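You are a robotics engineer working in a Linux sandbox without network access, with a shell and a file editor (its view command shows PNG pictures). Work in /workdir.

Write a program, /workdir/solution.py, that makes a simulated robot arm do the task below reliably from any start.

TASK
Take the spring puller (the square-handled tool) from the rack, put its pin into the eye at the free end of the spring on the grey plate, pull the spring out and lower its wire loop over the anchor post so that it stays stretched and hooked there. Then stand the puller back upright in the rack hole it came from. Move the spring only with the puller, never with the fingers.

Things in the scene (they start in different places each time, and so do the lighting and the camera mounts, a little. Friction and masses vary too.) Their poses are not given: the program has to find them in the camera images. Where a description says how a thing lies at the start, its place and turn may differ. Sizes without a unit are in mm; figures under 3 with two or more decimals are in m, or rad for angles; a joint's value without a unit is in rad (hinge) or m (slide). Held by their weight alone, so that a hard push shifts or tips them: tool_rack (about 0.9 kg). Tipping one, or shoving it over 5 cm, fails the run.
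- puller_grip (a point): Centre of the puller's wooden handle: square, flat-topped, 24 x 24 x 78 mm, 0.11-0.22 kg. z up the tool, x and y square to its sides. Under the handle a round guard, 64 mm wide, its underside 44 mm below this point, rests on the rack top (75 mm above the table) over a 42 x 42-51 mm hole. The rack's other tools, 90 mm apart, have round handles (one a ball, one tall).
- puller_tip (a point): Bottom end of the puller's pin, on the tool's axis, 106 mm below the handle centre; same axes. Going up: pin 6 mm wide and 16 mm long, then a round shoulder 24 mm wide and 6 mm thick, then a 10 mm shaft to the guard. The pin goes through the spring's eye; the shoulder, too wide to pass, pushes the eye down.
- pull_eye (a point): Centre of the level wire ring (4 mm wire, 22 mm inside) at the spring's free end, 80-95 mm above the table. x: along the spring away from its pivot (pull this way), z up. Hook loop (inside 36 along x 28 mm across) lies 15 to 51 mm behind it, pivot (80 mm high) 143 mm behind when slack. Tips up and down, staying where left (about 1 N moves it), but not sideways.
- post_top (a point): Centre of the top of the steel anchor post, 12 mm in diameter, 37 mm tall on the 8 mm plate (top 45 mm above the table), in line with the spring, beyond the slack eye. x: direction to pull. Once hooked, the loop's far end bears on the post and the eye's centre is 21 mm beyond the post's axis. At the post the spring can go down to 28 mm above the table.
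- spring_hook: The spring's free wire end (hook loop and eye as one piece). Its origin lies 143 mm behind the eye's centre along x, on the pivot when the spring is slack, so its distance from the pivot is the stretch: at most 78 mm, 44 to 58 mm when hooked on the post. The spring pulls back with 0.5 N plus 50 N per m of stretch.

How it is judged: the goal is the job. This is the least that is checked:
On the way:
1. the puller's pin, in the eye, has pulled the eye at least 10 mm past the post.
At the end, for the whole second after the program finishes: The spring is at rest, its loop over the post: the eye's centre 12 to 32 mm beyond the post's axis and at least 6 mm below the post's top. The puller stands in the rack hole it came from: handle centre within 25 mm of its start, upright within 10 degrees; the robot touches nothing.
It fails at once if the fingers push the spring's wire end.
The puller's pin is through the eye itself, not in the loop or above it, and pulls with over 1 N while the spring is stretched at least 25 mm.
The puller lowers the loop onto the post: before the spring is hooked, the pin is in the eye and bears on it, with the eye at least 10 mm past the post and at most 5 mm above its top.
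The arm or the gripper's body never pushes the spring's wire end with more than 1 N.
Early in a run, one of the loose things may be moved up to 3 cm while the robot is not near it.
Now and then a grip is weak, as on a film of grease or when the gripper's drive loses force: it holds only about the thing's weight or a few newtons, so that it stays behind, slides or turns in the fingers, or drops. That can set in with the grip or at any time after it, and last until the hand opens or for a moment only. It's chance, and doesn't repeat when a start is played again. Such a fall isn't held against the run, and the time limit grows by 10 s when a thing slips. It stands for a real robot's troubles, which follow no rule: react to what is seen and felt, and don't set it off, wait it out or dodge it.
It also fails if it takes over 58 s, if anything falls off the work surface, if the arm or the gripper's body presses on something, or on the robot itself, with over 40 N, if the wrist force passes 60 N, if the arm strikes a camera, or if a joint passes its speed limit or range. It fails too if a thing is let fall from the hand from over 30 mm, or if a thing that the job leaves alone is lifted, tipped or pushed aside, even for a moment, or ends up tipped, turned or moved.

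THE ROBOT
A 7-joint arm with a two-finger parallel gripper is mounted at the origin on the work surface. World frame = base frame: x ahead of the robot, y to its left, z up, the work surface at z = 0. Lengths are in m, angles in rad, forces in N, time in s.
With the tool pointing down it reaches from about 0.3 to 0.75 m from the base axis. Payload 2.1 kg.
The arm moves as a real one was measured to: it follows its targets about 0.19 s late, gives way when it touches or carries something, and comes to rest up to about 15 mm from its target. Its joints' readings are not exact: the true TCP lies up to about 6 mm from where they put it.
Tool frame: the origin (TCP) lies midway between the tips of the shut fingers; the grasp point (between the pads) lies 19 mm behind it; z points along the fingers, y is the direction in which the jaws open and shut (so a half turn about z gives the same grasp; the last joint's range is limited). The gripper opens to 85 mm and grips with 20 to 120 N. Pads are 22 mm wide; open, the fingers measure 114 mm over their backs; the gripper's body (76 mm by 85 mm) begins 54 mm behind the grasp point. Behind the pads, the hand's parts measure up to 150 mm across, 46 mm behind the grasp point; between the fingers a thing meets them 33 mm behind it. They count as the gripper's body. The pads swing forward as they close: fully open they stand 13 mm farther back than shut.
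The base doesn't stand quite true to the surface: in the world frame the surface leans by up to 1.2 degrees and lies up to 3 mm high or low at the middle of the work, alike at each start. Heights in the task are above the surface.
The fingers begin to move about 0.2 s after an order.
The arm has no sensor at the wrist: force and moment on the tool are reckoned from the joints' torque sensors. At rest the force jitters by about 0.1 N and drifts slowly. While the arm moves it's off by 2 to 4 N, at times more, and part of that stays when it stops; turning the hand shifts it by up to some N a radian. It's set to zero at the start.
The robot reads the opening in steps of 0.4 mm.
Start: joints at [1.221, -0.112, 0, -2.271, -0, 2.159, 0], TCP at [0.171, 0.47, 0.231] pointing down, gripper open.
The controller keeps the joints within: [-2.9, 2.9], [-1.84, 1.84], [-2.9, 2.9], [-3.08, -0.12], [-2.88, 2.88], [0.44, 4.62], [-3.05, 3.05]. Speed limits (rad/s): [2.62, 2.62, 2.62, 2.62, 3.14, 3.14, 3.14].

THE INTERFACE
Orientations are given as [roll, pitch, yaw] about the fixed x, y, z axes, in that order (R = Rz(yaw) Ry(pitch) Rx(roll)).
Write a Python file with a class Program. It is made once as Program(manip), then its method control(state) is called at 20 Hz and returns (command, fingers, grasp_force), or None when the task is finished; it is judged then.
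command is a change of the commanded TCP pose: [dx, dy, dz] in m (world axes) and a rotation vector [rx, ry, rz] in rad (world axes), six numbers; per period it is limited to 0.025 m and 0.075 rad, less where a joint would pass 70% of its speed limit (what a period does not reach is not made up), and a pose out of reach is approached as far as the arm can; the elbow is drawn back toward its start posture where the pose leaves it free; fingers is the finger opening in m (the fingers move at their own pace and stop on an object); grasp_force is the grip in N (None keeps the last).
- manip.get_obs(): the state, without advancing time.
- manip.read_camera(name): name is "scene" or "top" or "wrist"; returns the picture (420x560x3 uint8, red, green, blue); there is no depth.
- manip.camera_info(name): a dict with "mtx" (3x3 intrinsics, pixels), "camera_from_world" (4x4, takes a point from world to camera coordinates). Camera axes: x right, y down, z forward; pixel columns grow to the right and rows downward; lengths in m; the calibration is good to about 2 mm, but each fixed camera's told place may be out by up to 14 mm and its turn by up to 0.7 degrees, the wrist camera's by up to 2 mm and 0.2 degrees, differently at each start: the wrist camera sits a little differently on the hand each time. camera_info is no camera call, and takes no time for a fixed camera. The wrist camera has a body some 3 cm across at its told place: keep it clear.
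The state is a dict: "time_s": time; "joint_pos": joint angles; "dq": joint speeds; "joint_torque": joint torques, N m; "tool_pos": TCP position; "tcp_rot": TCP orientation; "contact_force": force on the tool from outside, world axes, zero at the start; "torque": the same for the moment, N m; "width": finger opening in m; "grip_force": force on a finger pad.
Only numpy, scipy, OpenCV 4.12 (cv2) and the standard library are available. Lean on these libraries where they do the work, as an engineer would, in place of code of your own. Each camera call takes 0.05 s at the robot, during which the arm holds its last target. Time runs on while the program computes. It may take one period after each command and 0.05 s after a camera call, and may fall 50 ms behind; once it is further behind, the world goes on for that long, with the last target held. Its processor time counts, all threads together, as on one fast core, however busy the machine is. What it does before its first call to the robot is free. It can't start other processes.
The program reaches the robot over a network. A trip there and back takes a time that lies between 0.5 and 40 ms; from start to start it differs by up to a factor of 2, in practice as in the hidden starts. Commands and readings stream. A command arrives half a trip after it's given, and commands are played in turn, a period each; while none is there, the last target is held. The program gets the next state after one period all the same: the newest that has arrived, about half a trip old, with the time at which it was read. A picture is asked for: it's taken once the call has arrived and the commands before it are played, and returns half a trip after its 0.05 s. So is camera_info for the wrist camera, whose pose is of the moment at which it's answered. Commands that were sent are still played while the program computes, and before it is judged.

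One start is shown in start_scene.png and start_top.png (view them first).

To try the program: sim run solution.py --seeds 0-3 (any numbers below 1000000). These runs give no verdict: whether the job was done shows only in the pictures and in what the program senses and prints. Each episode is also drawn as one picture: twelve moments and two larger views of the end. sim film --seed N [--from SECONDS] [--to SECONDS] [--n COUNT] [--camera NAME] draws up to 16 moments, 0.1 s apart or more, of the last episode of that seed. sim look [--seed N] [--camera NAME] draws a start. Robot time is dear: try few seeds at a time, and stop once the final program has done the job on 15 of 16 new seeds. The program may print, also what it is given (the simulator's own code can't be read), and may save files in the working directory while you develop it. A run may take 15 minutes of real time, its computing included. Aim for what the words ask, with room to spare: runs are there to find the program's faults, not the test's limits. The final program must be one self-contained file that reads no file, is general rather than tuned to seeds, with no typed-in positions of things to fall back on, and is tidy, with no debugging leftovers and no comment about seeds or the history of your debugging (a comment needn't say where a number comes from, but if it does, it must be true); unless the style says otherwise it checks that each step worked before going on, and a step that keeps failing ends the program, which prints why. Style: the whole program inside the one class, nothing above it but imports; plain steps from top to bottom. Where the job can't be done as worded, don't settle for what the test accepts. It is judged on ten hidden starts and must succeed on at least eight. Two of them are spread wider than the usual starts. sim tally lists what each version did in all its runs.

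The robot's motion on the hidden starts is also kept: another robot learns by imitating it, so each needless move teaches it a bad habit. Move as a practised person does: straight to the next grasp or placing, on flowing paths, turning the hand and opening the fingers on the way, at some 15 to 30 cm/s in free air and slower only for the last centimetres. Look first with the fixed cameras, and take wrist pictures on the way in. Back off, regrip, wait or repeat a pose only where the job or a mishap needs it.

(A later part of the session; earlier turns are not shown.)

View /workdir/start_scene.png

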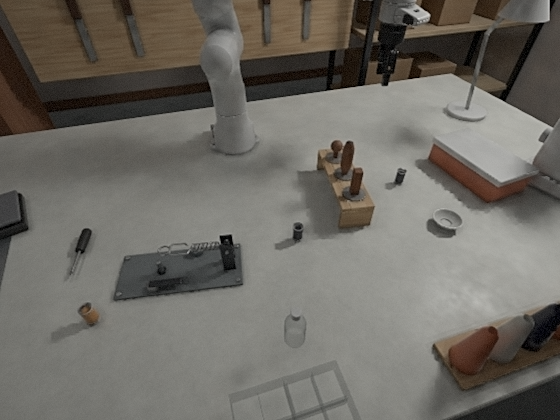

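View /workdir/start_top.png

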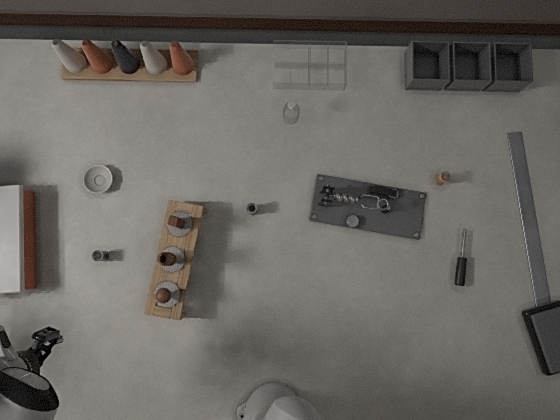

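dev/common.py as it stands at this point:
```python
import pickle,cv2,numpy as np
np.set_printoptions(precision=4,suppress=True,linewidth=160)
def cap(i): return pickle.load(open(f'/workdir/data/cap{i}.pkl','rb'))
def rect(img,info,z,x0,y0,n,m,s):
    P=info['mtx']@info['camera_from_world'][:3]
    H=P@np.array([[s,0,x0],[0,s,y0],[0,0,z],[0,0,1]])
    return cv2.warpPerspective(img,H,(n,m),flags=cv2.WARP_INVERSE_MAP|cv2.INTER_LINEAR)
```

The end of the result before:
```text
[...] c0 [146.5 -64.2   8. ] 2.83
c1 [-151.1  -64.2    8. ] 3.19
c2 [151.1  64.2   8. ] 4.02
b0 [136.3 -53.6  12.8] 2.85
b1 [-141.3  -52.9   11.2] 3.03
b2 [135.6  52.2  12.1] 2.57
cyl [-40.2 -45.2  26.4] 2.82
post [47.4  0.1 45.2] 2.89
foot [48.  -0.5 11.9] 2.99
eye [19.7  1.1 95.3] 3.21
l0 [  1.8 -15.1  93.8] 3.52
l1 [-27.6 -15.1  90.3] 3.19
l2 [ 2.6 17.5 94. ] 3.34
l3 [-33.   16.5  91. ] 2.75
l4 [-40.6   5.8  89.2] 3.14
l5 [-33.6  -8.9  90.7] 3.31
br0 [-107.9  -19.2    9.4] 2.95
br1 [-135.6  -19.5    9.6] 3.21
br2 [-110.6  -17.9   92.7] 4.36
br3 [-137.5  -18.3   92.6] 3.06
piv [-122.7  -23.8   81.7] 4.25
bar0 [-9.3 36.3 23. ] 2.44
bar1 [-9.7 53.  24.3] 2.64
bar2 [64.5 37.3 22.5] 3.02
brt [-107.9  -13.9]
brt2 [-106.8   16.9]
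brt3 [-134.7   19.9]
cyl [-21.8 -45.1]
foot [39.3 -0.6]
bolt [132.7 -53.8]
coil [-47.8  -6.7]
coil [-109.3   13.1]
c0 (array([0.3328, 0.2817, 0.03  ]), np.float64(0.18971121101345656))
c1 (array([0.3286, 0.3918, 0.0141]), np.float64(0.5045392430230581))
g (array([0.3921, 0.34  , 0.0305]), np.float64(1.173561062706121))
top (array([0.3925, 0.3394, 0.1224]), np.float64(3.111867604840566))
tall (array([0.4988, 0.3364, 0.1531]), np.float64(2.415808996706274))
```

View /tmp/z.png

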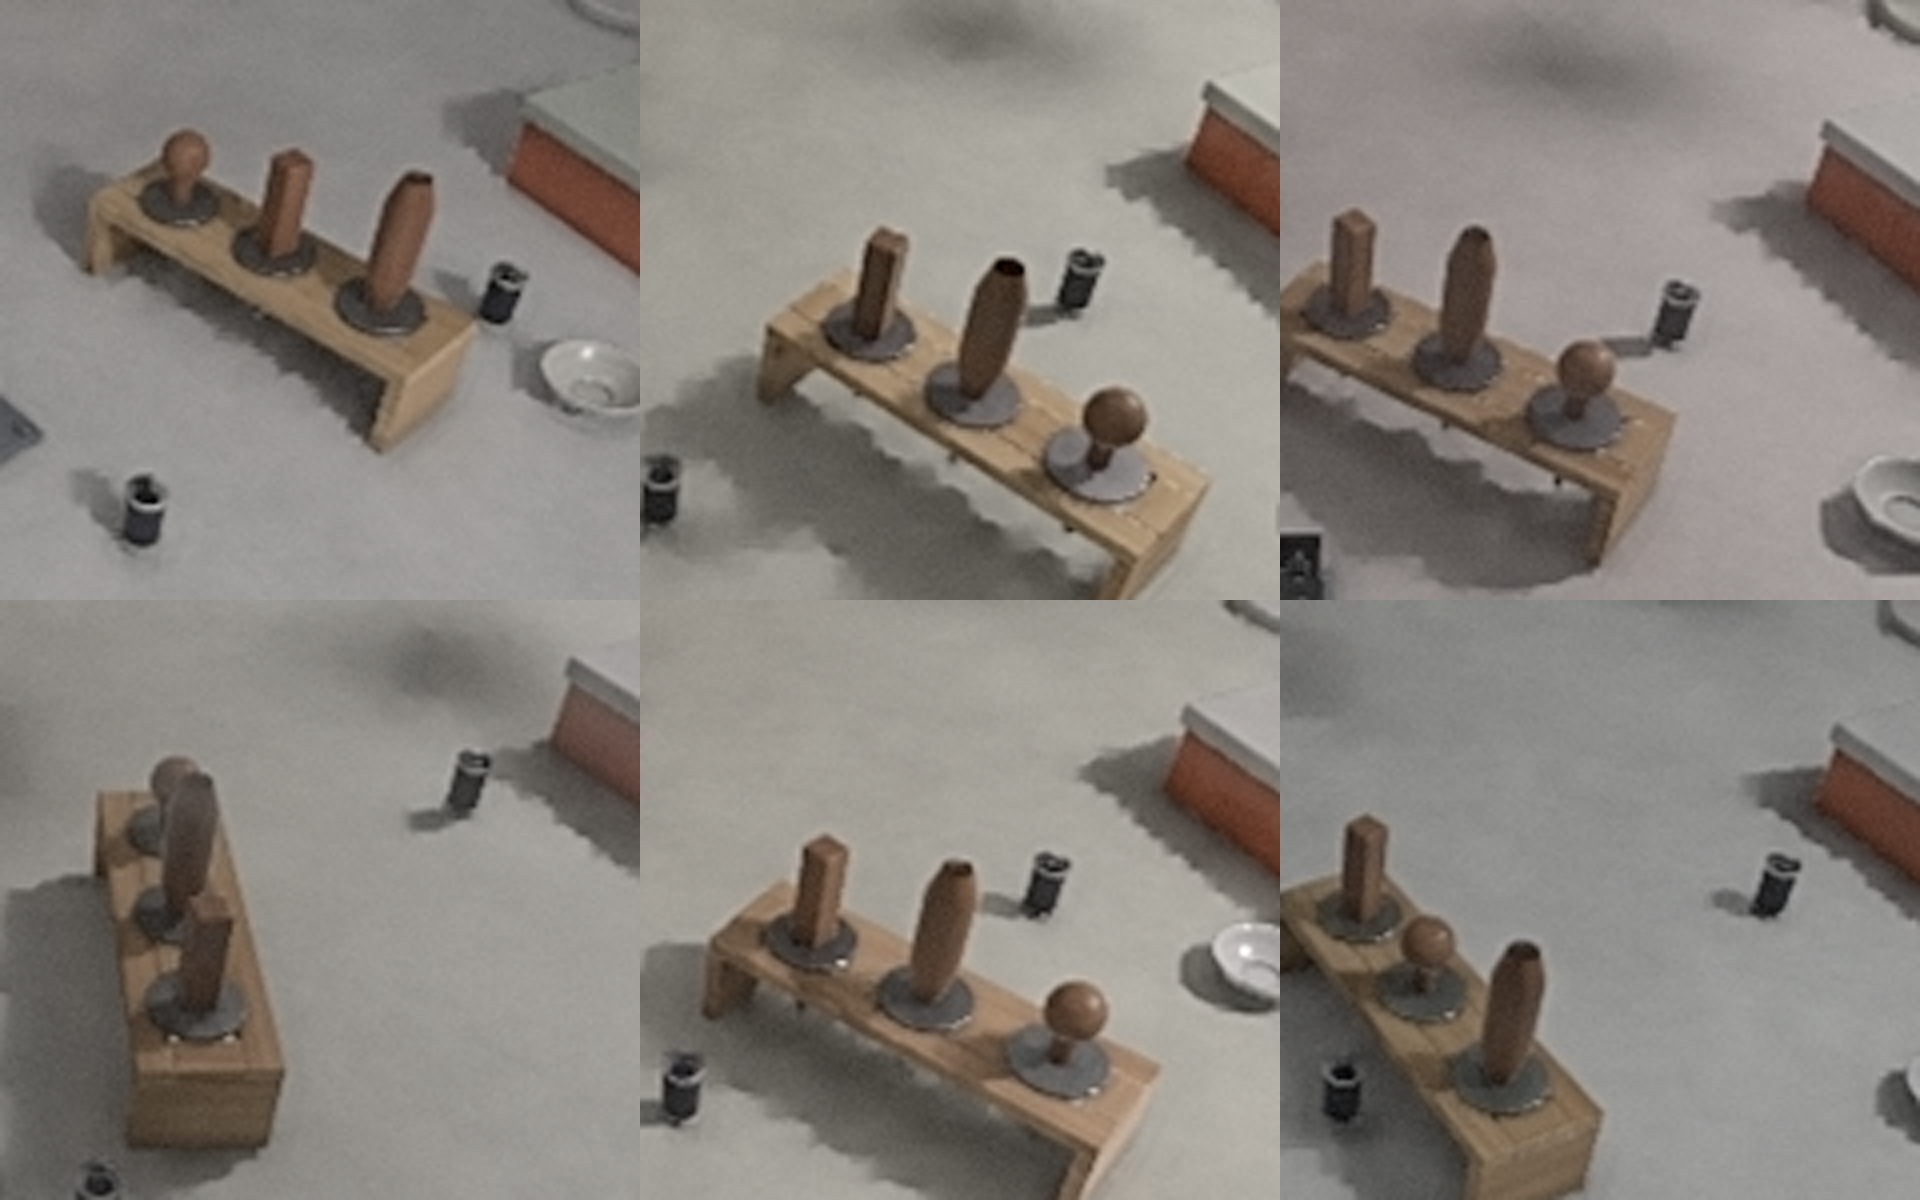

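```bash
cd /workdir/dev; cat > t5.py <<'E'
from common import *
from scipy.optimize import nnls
log,pics=pickle.load(open('../data/fly.pkl','rb'))
t=np.array([l[0]['time_s'] for l in log]); x=np.array([l[0]['tool_pos'] for l in log]); c=np.array([l[1] for l in log])
# command issue time: picture return if one was taken in that tick
tc=t.copy()
for im,inf,t0,o1,o2 in pics: tc[np.argmin(abs(t-t0))]=o2['time_s']
ds=np.arange(0.05,.7,.05)
A=np.stack([np.stack([np.interp(t-d,tc,c[:,k]) for k in range(3)],1) for d in ds],-1)
dA=np.diff(A,axis=0).reshape(-1,len(ds)); dx=np.diff(x,axis=0).ravel()
w,_=nnls(dA,dx); print(np.c_[ds,w],w.sum(),w@ds/w.sum())
e=x-A@(w/w.sum())
print(np.round(e[::5]*1e3,1).T)
E
python3 t5.py
```

```text
[[0.05   0.    ]
 [0.1    0.    ]
 [0.15   0.    ]
 [0.2    0.273 ]
 [0.25   0.2762]
 [0.3    0.1806]
 [0.35   0.2185]
 [0.4    0.0654]
 [0.45   0.    ]
 [0.5    0.    ]
 [0.55   0.    ]
 [0.6    0.    ]
 [0.65   0.    ]] 1.01381234250214 0.2766801161488274
[[-0.  -0.1 -0.5  2.9  6.8  6.5  2.3 -0.5 -2.  -1.7 -1.2 -1.2 -1.1 -1.8 -1.3 -1.6 -1.1 -1.  -1.   0.1  3.3  3.4  2.6  2.4  2.5  2.6  4.   5.7  6.9  6.4  3.2
  -0.  -4.6 -7.8 -7.9 -7.5 -7.4 -7.6 -7.6 -7.4 -7.7 -9.7 -9.7 -8.1 -7.  -7.  -7.1 -5.1 -2.8 -3.5 -4.3 -4.4 -4.3 -4.3 -0.2  7.1 10.   3.8  0.3  5.5  4.9  4.7]
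 [ 0.   0.1  1.3  3.8  4.8  0.3  0.  -1.6  0.5  0.6  0.1  0.1 -0.1 -1.4 -2.2 -3.2 -2.9 -2.9 -2.9 -1.9  1.6  2.1  1.4  1.3  1.2  1.1  2.3  4.9  1.2 -6.1 -4.6
  -6.2 -0.3  1.7  0.3  0.   0.6  0.3  0.1 -0.8 -1.5 -2.4 -0.2  1.5  3.   2.8  2.6  2.1  2.   2.3  1.1  0.   0.2  0.3 -1.6 -5.1 -3.7 -5.7 -6.3 -0.9 -0.2 -0.4]
 [-0.  -0.  -0.9 -4.5 -6.1 -6.5 -4.7 -1.9 -3.4 -3.9 -3.8 -3.7 -3.7 -0.8 -0.8 -4.2 -3.4 -3.3 -3.4 -5.4 -8.1 -0.9 -1.5 -1.8 -1.8 -1.8 -2.2 -5.7 -5.  -2.6 -2.2
  -0.8  0.9 -1.8 -2.1 -2.1 -1.6 -1.5 -1.6 -1.4 -1.2 -1.6 -1.7 -2.  -1.4 -1.1 -1.   1.   1.2 -2.3 -2.7 -2.3 -2.4 -2.4 -2.6 -7.8 -9.2 -7.4 -3.3 -0.9 -1.9 -2. ]]
```

```bash
cd /workdir/dev; cat > vis.py <<'E'
import itertools
import cv2
import numpy as np
from scipy.optimize import least_squares
from scipy.spatial.transform import Rotation
class V:
    PLATE = (0.300, 0.130)
    RACK = (0.286, 0.084)
    PIVOT = np.array([-0.120, 0.0, 0.080])
    SLOTS = (-0.09, 0.0, 0.09)
    @staticmethod
    def matrix(pose):
        m = np.eye(4)
        m[:3, :3] = Rotation.from_euler("xyz", pose[3:6]).as_matrix()
        m[:3, 3] = pose[:3]
        return m
    @staticmethod
    def apply(m, points):
        return points @ m[:3, :3].T + m[:3, 3]
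    @staticmethod
    def wire(corners, step=0.006):
        parts = []
        for a, b in zip(np.array(corners[:-1]), np.array(corners[1:])):
            length = np.linalg.norm(b - a)
            n = max(1, round(length / step))
            at = a + (np.arange(n)[:, None] + 0.5) / n * (b - a)
            parts.append(np.stack([at, at + (b - a) * 0.001 / length], 1))
        return np.concatenate(parts)
    @staticmethod
    def ring(centre, radius, n):
        a = np.linspace(0, 2 * np.pi, n, endpoint=False)[:, None] + [-0.01, 0.01]
        return np.stack([np.cos(a), np.sin(a), 0 * a], -1) * radius + centre
    def rectangle(self, x0, x1, y0, y1, z, step):
        return self.wire([(x0, y0, z), (x1, y0, z), (x1, y1, z), (x0, y1, z), (x0, y0, z)], step)
    def make_view(self, image, mtx, extrinsic):
        lab = cv2.GaussianBlur(cv2.cvtColor(image, cv2.COLOR_RGB2LAB).astype(np.float32), (0, 0), 0.8)
        gx, gy = (cv2.Sobel(lab, -1, *d, scale=1 / 8) for d in ((1, 0), (0, 1)))
        xx, yy, xy = (cv2.transform(g, np.float32([[1, 6, 6]])) for g in (gx * gx, gy * gy, gx * gy))
        size = np.sqrt(xx + yy) + 1e-3
        weight = 1 / (size * (size + 5))
        edges = cv2.merge([(xx - yy) * weight, 2 * xy * weight])
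        return dict(image=image, edges=edges, P=mtx @ extrinsic[:3], eye=np.linalg.inv(extrinsic)[:3, 3])
    def project(self, view, marks):
        h = self.apply(view["P"], marks)
        uv = h[..., :2] / h[..., 2:]
        along = uv[:, 1] - uv[:, 0]
        normal = along[:, ::-1] * [1, -1] / (np.linalg.norm(along, axis=1, keepdims=True) + 1e-9)
        return uv.mean(1), normal
    @staticmethod
    def strength(edges, uv, normal):
        e = cv2.remap(edges, uv.astype(np.float32), None, cv2.INTER_LINEAR)
        nx, ny = normal.T.astype(np.float32)
        return e[..., 0] * (nx * nx - ny * ny) + e[..., 1] * (2 * nx * ny)
    def support(self, view, marks):
        uv, normal = self.project(view, marks)
        return float(self.strength(view["edges"], uv[None], normal).mean())
E
python3 - <<'E'
import time,sys
sys.path.insert(0,'.')
from common import *
from vis import V
v=V(); d=cap(13)
for k in range(2):
    t=time.time(); w=[v.make_view(d[c][0],d[c][1]['mtx'],d[c][1]['camera_from_world']) for c in('top','scene')]; print(time.time()-t)
log,pics=pickle.load(open('../data/fly.pkl','rb'))
w+=[v.make_view(pics[i][0],pics[i][1]['mtx'],pics[i][1]['camera_from_world']) for i in (4,9)]
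e=[np.clip(np.linalg.norm(x['edges'],axis=2)*300,0,255) for x in w]
cv2.imwrite('/tmp/z.png',cv2.resize(np.vstack([np.hstack(e[:2]),np.hstack(e[2:])]),None,fx=1.6,fy=1.6))
E
```

View /tmp/z.png

```text
0.15256714820861816
0.019556283950805664
[ WARN:0@0.628] global loadsave.cpp:1063 imwrite_ Unsupported depth image for selected encoder is fallbacked to CV_8U.
```

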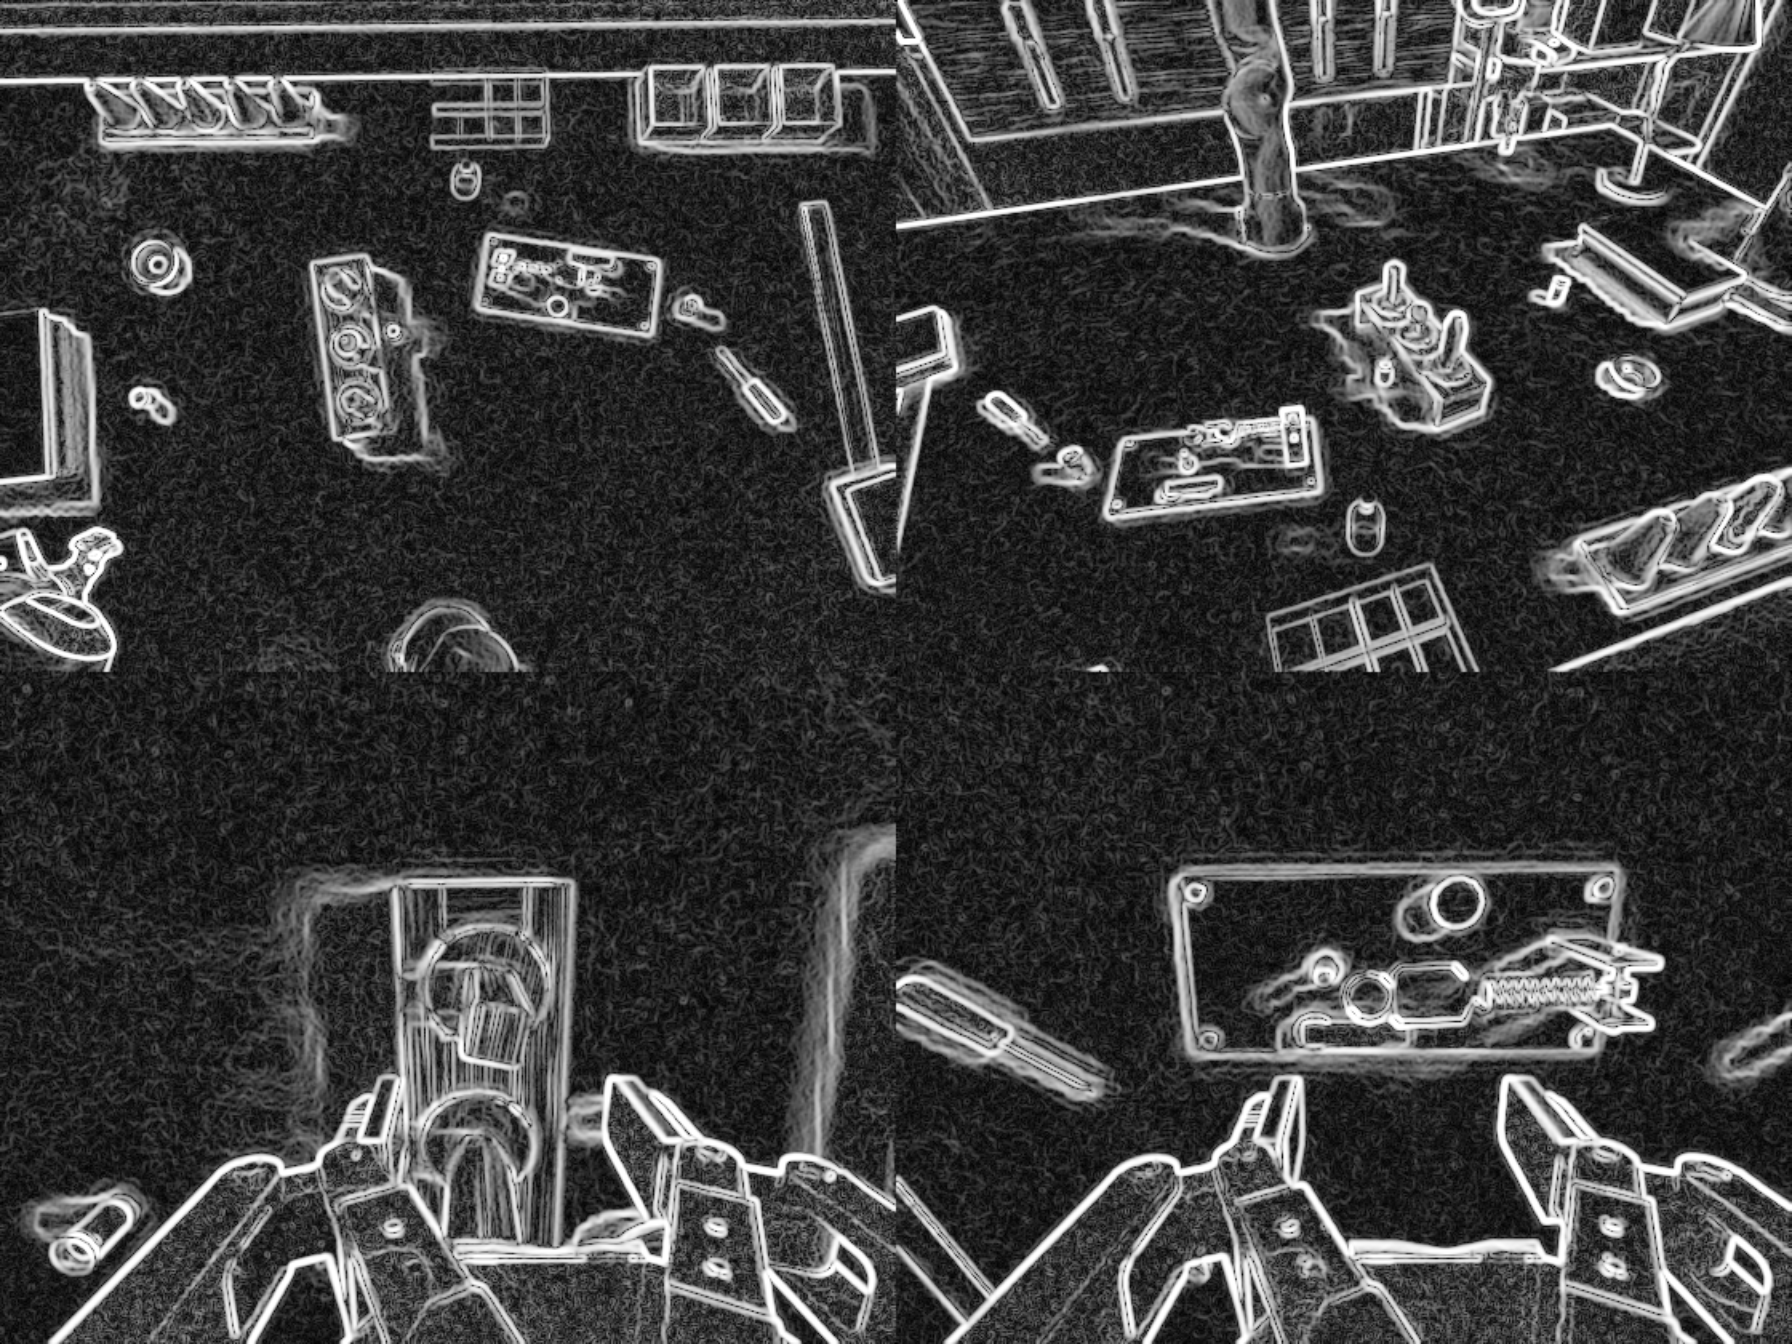

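```bash
cd /workdir/dev; cat >> vis.py <<'E'
    def linearise(self, view, model, p, which):
        uv, normal = self.project(view, model(p))
        moved = [self.project(view, model(p + 1e-4 * np.eye(len(p))[i]))[0] for i in which]
        return uv, normal, (np.array(moved) - uv) / 1e-4
    def search(self, view, model, p, spans):
        uv, normal, slope = self.linearise(view, model, p, spans)
        axes = [np.linspace(-reach, reach, 2 * round(reach / step) + 1) for reach, step in spans.values()]
        trials = np.stack(np.meshgrid(*axes), -1).reshape(-1, len(spans))
        spots = uv.astype(np.float32) + np.tensordot(trials.astype(np.float32), slope.astype(np.float32), 1)
        p = np.array(p, float)
        p[list(spans)] += trials[self.strength(view["edges"], spots, normal).sum(1).argmax()]
        return p
    def refine(self, view, model, p, prior, sigma, reaches=(4, 3, 2, 1.5)):
        p, sigma = np.array(p, float), np.array(sigma)
        free = np.flatnonzero(sigma)
        for reach in reaches:
            uv, normal, slope = self.linearise(view, model, p, free)
            shifts = np.linspace(-1.5 * reach, 1.5 * reach, 31)[:, None]
            profile = self.strength(view["edges"], uv + shifts[..., None] * normal, normal)
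            peak = (profile[1:-1] >= profile[2:]) & (profile[1:-1] > profile[:-2])
            profile = np.clip(profile[1:-1], 0, None) * peak * np.exp(-0.5 * (shifts[1:-1] / reach) ** 2)
            offset, trust = shifts[1:-1, 0][profile.argmax(0)], profile.max(0)
            a = (slope * normal).sum(2).T
            stiffness = np.diag(sigma[free] ** -2.0)
            step = np.zeros(len(free))
            for _ in range(5):
                w = trust / (1 + ((offset - a @ step) / (0.4 * reach)) ** 2)
                step = np.linalg.solve((a.T * w) @ a + stiffness, (a.T * w) @ offset + stiffness @ (prior - p)[free])
            p[free] += step
        return p
    def rack_marks(self):
        x, y = np.array(self.RACK) / 2
        return np.concatenate([self.rectangle(-x, x, -y, y, 0.075, 0.008)] + [self.ring((s, 0, 0.078), 0.032, 24) for s in self.SLOTS])
    def rigid(self, marks):
        return lambda p: self.apply(self.matrix(p), marks)
    def plate_marks(self):
        x, y = np.array(self.PLATE) / 2
        parts = [self.rectangle(-x, x, -y, y, 0.008, 0.014), self.ring((-0.038, -0.045, 0.027), 0.0175, 16), self.rectangle(-0.007, 0.067, 0.037, 0.053, 0.024, 0.014)]
        parts += [self.ring((i * 0.138, j * 0.053, 0.012), 0.0055, 10) for i in (-1, 1) for j in (-1, 1)]
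        parts += [self.rectangle(-0.134, -0.106, j * 0.015, j * 0.019, 0.094, 0.007) for j in (-1, 1)]
        return np.concatenate(parts)
    def post_marks(self):
        return np.concatenate([self.ring((0, 0, 0.045), 0.0055, 12), self.ring((0, 0, 0.011), 0.010, 16)])
    def hook_marks(self):
        parts = [self.ring((0, 0, 0), r, 20) for r in (0.011, 0.015)]
        parts += [self.wire([(-0.021, y, 0), (-0.047, y, 0)], 0.004) for y in (-0.018, -0.014, 0.014, 0.018)]
        return np.concatenate(parts)
    def handle_marks(self, kind, eye):
        """eye relative to guard underside centre"""
        sight = eye / np.linalg.norm(eye)
        side = np.cross((0, 0, 1), sight); side /= np.linalg.norm(side)
        up = np.cross(sight, side)
        if kind == "ball":
            return self.ring((0, 0, 0), 0.019, 24) @ np.array([side, up, sight]) + (0, 0, 0.050)
        if kind == "tall":
            outline = [(0.010, 0.012), (0.016, 0.045), (0.016, 0.08), (0.010, 0.112)]
        else:
            outline = [(0.014, 0.012), (0.014, 0.083)]
        flanks = [self.wire([side * r * j + (0, 0, z) for r, z in outline], 0.008) for j in (-1, 1)]
        r, z = outline[-1]
        return np.concatenate(flanks + [self.ring((0, 0, z), r, 12)])
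    def match_rectangle(self, view, size, height, feature):
        cell, corner, cells = 0.005, (0.15, -0.55), (150, 220)
        to_image = view["P"] @ [[cell, 0, corner[0]], [0, cell, corner[1]], [0, 0, height], [0, 0, 1]]
        flat = cv2.warpPerspective(cv2.blur(view["image"], (3, 3)), to_image, cells, flags=cv2.WARP_INVERSE_MAP | cv2.INTER_LINEAR, borderMode=cv2.BORDER_REPLICATE)
        flat = np.log(flat.astype(np.float32) + 5)
        flat = feature(flat - np.median(flat, (0, 1)))
        found = []
        for yaw in np.arange(-90, 90, 5):
            inner, outer = np.zeros((2, 75, 75), np.float32)
            for mask, margin in ((inner, 0), (outer, 0.04)):
                box = cv2.boxPoints(((37, 37), (np.array(size) + margin) / cell, float(yaw)))
                cv2.fillConvexPoly(mask, np.int32(np.round(box * 16)), 1, shift=4)
            score = cv2.filter2D(flat, -1, inner / inner.sum() - (outer - inner) / (outer - inner).sum())
            _, best, _, at = cv2.minMaxLoc(score)
            found.append((best, *(np.array(at) * cell + corner), 0, 0, 0, np.radians(yaw)))
        return np.array(max(found)[1:]), max(found)[0]
E
cat >> common.py <<'E'
def draw(v,view,marks,img=None,k=3,col=(0,255,0)):
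    if img is None: img=cv2.resize(view['image'][...,::-1],None,fx=k,fy=k,interpolation=cv2.INTER_CUBIC)
    uv,_=v.project(view,marks)
    for u in uv:
        if abs(u).max()<2000: cv2.circle(img,tuple(int(round(x*16)) for x in (u+.5)*k-.5),20,col,-1,cv2.LINE_AA,4)
    return img
def crop(img,c,w,h):
    return cv2.getRectSubPix(img,(w,h),(float(round(c[0]))-.5*(1-w%2),float(round(c[1]))-.5*(1-h%2)))
def sheet(ims,n,path='/tmp/z.png'):
    ims=list(ims)+[ims[0]*0]*(-len(ims)%n)
    cv2.imwrite(path,np.vstack([np.hstack(ims[i:i+n]) for i in range(0,len(ims),n)]))
E
cat > t6.py <<'E'
from common import *
from vis import V
import time,itertools
v=V(); out=[]
for i in range(16):
    d=cap(i); t=time.time()
    top,scene=[v.make_view(d[c][0],d[c][1]['mtx'],d[c][1]['camera_from_world']) for c in('top','scene')]
    rack,s1=v.match_rectangle(top,v.RACK,.075,lambda f:np.clip(f[...,0]-f[...,2],0,.3))
    plate,s2=v.match_rectangle(top,v.PLATE,.008,lambda f:np.clip(-f[...,0]-3*np.clip(f[...,0]-f[...,2],0,1),0,.35))
    t1=time.time()-t
    rm=v.rigid(v.rack_marks()); pm=v.rigid(v.plate_marks())
    sp={0:(.012,.002),1:(.012,.002),5:(.06,.02)}
    sg=[.02,.02,0,0,0,.1]
    rack=v.search(top,rm,rack,sp); rack=v.refine(top,rm,rack,rack,sg,(1.5,1))
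    c=[v.search(top,pm,plate+[0,0,0,0,0,a],sp) for a in(0,np.pi)]
    sc=[v.support(top,pm(p)) for p in c]; plate=c[np.argmax(sc)]; plate=v.refine(top,pm,plate,plate,sg,(1.5,1))
    r2=v.search(scene,rm,rack,{0:(.05,.003),1:(.05,.003)}); r2=v.refine(scene,rm,r2,r2,sg,(1.5,1))
    S={}; im=[draw(v,top,np.concatenate([rm(rack),pm(plate)]),k=2),draw(v,scene,rm(r2),k=3)]
    for j,(vw,p) in enumerate(((top,rack),(scene,r2))):
      for s in range(3):
        base=v.apply(v.matrix(p),np.array([v.SLOTS[s],0,.075]))
        for kind in('ball','tall','square'):
            m=v.rigid(v.handle_marks(kind,vw['eye']-base)); q=v.search(vw,m,np.r_[base,0,0,0],{0:(.004,.002),1:(.004,.002)})
            S[j,s,kind]=v.support(vw,m(q)),m(q)
    tot={o:[sum(S[j,s,k][0] for s,k in enumerate(o)) for j in(0,1)] for o in itertools.permutations(('ball','tall','square'))}
    o=sorted(tot,key=lambda o:-sum(tot[o]))
    for j,vw in enumerate((top,scene)):
        for s,k in enumerate(o[0]): draw(v,vw,S[j,s,k][1],im[j],k=2+j,col=(0,0,255))
    print(i,round(s1,2),round(s2,2),np.round(sc,2),rack[[0,1,5]],(r2-rack)[[0,1,5]],plate[[0,1,5]],o[0],np.round(tot[o[0]],2),np.round(tot[o[1]],2),round(t1,2),round(time.time()-t,2))
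    out.append(np.hstack([im[0][220:620,200:900],crop(im[1],v.project(scene,rm(r2))[0].mean(0)*3,380,400)])[40:-40])
sheet(out[:8],2); sheet(out[8:],2,'/tmp/z2.png')
E
python3 t6.py
```

View /tmp/z.png

```text
0 0.21 0.25 [0.33 0.5 ] [ 0.9061  0.3772 -1.5747] [ 0.0256 -0.034  -0.0066] [ 0.4431 -0.2156  4.3628] ('tall', 'ball', 'square') [0.9  0.35] [0.7  0.37] 0.34 0.39
1 0.18 0.28 [0.48 0.34] [0.4002 0.3337 0.3876] [ 0.0173 -0.0215  0.0185] [ 0.4417 -0.0322 -1.2573] ('ball', 'square', 'tall') [1.44 1.57] [1.27 1.14] 0.18 0.21
2 0.2 0.27 [0.29 0.43] [ 0.9072  0.3651 -1.5345] [ 0.0236 -0.0198 -0.0122] [ 0.5871 -0.2026  4.4219] ('ball', 'square', 'tall') [0.64 0.55] [0.58 0.58] 0.15 0.18
3 0.17 0.27 [0.41 0.31] [ 0.8956  0.3502 -1.5669] [ 0.0411 -0.0137  0.003 ] [ 0.4875 -0.2169 -1.5141] ('ball', 'tall', 'square') [0.74 0.65] [0.68 0.45] 0.15 0.19
4 0.16 0.29 [0.34 0.38] [0.4727 0.2011 0.6395] [-0.0119  0.0031 -0.0164] [ 0.5794 -0.0805  4.4032] ('square', 'tall', 'ball') [1.22 1.65] [1.28 1.28] 0.16 0.2
5 0.15 0.31 [0.38 0.42] [0.4657 0.3414 0.339 ] [-0.0056 -0.0005  0.0059] [ 0.6646 -0.1231  4.5539] ('tall', 'square', 'ball') [1.49 1.49] [1.45 1.12] 0.17 0.22
6 0.16 0.2 [0.37 0.45] [0.5969 0.3138 0.0505] [ 0.0013  0.0089 -0.0061] [ 0.4676 -0.0965  4.6298] ('square', 'ball', 'tall') [1.41 1.88] [1.24 1.43] 0.17 0.21
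7 0.17 0.27 [0.33 0.41] [ 0.4699  0.1763 -0.3287] [-0.0068  0.0171 -0.007 ] [ 0.617  -0.1595  4.519 ] ('ball', 'tall', 'square') [1.17 1.28] [1.25 1.11] 0.19 0.23
8 0.2 0.29 [0.53 0.4 ] [ 0.896   0.3675 -1.6184] [-0.0266 -0.0193  0.0249] [ 0.5345 -0.2282 -1.3762] ('tall', 'ball', 'square') [0.94 0.03] [0.76 0.05] 0.2 0.26
9 0.19 0.27 [0.46 0.35] [ 0.9022  0.3682 -1.5734] [ 0.0242 -0.0225  0.0027] [ 0.5193 -0.1182 -1.3845] ('ball', 'tall', 'square') [0.61 0.66] [0.67 0.54] 0.19 0.23
10 0.17 0.28 [0.36 0.46] [ 0.8897  0.4944 -1.5207] [ 0.0477 -0.0509 -0.0182] [ 0.6514 -0.1913  4.4547] ('ball', 'square', 'tall') [0.65 0.36] [0.7  0.26] 0.21 0.26
11 0.17 0.27 [0.4  0.44] [ 0.4199  0.1374 -0.0978] [ 0.0061 -0.0082  0.0092] [ 0.4164 -0.2045  4.3804] ('ball', 'square', 'tall') [1.72 1.56] [1.65 1.23] 0.21 0.25
12 0.17 0.25 [0.28 0.37] [ 0.8938  0.5012 -1.5538] [ 0.0444 -0.0512 -0.0063] [ 0.5989 -0.2152  4.4791] ('ball', 'tall', 'square') [0.78 0.32] [0.72 0.31] 0.16 0.19
13 0.18 0.3 [0.35 0.42] [ 0.9044  0.3679 -1.5739] [ 0.0282 -0.0294  0.0042] [ 0.6228 -0.2057  4.5374] ('ball', 'tall', 'square') [0.52 0.65] [0.55 0.46] 0.16 0.19
14 0.15 0.26 [0.43 0.31] [0.5523 0.197  0.1235] [-0.0036 -0.007   0.0179] [ 0.5025 -0.2603 -1.314 ] ('square', 'tall', 'ball') [1.57 1.61] [1.49 1.21] 0.15 0.19
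15 0.15 0.3 [0.44 0.54] [ 0.8863  0.3693 -1.5712] [ 0.0477 -0.0499 -0.0007] [ 0.5662 -0.1666  4.396 ] ('ball', 'square', 'tall') [0.52 0.75] [0.55 0.72] 0.16 0.19
```

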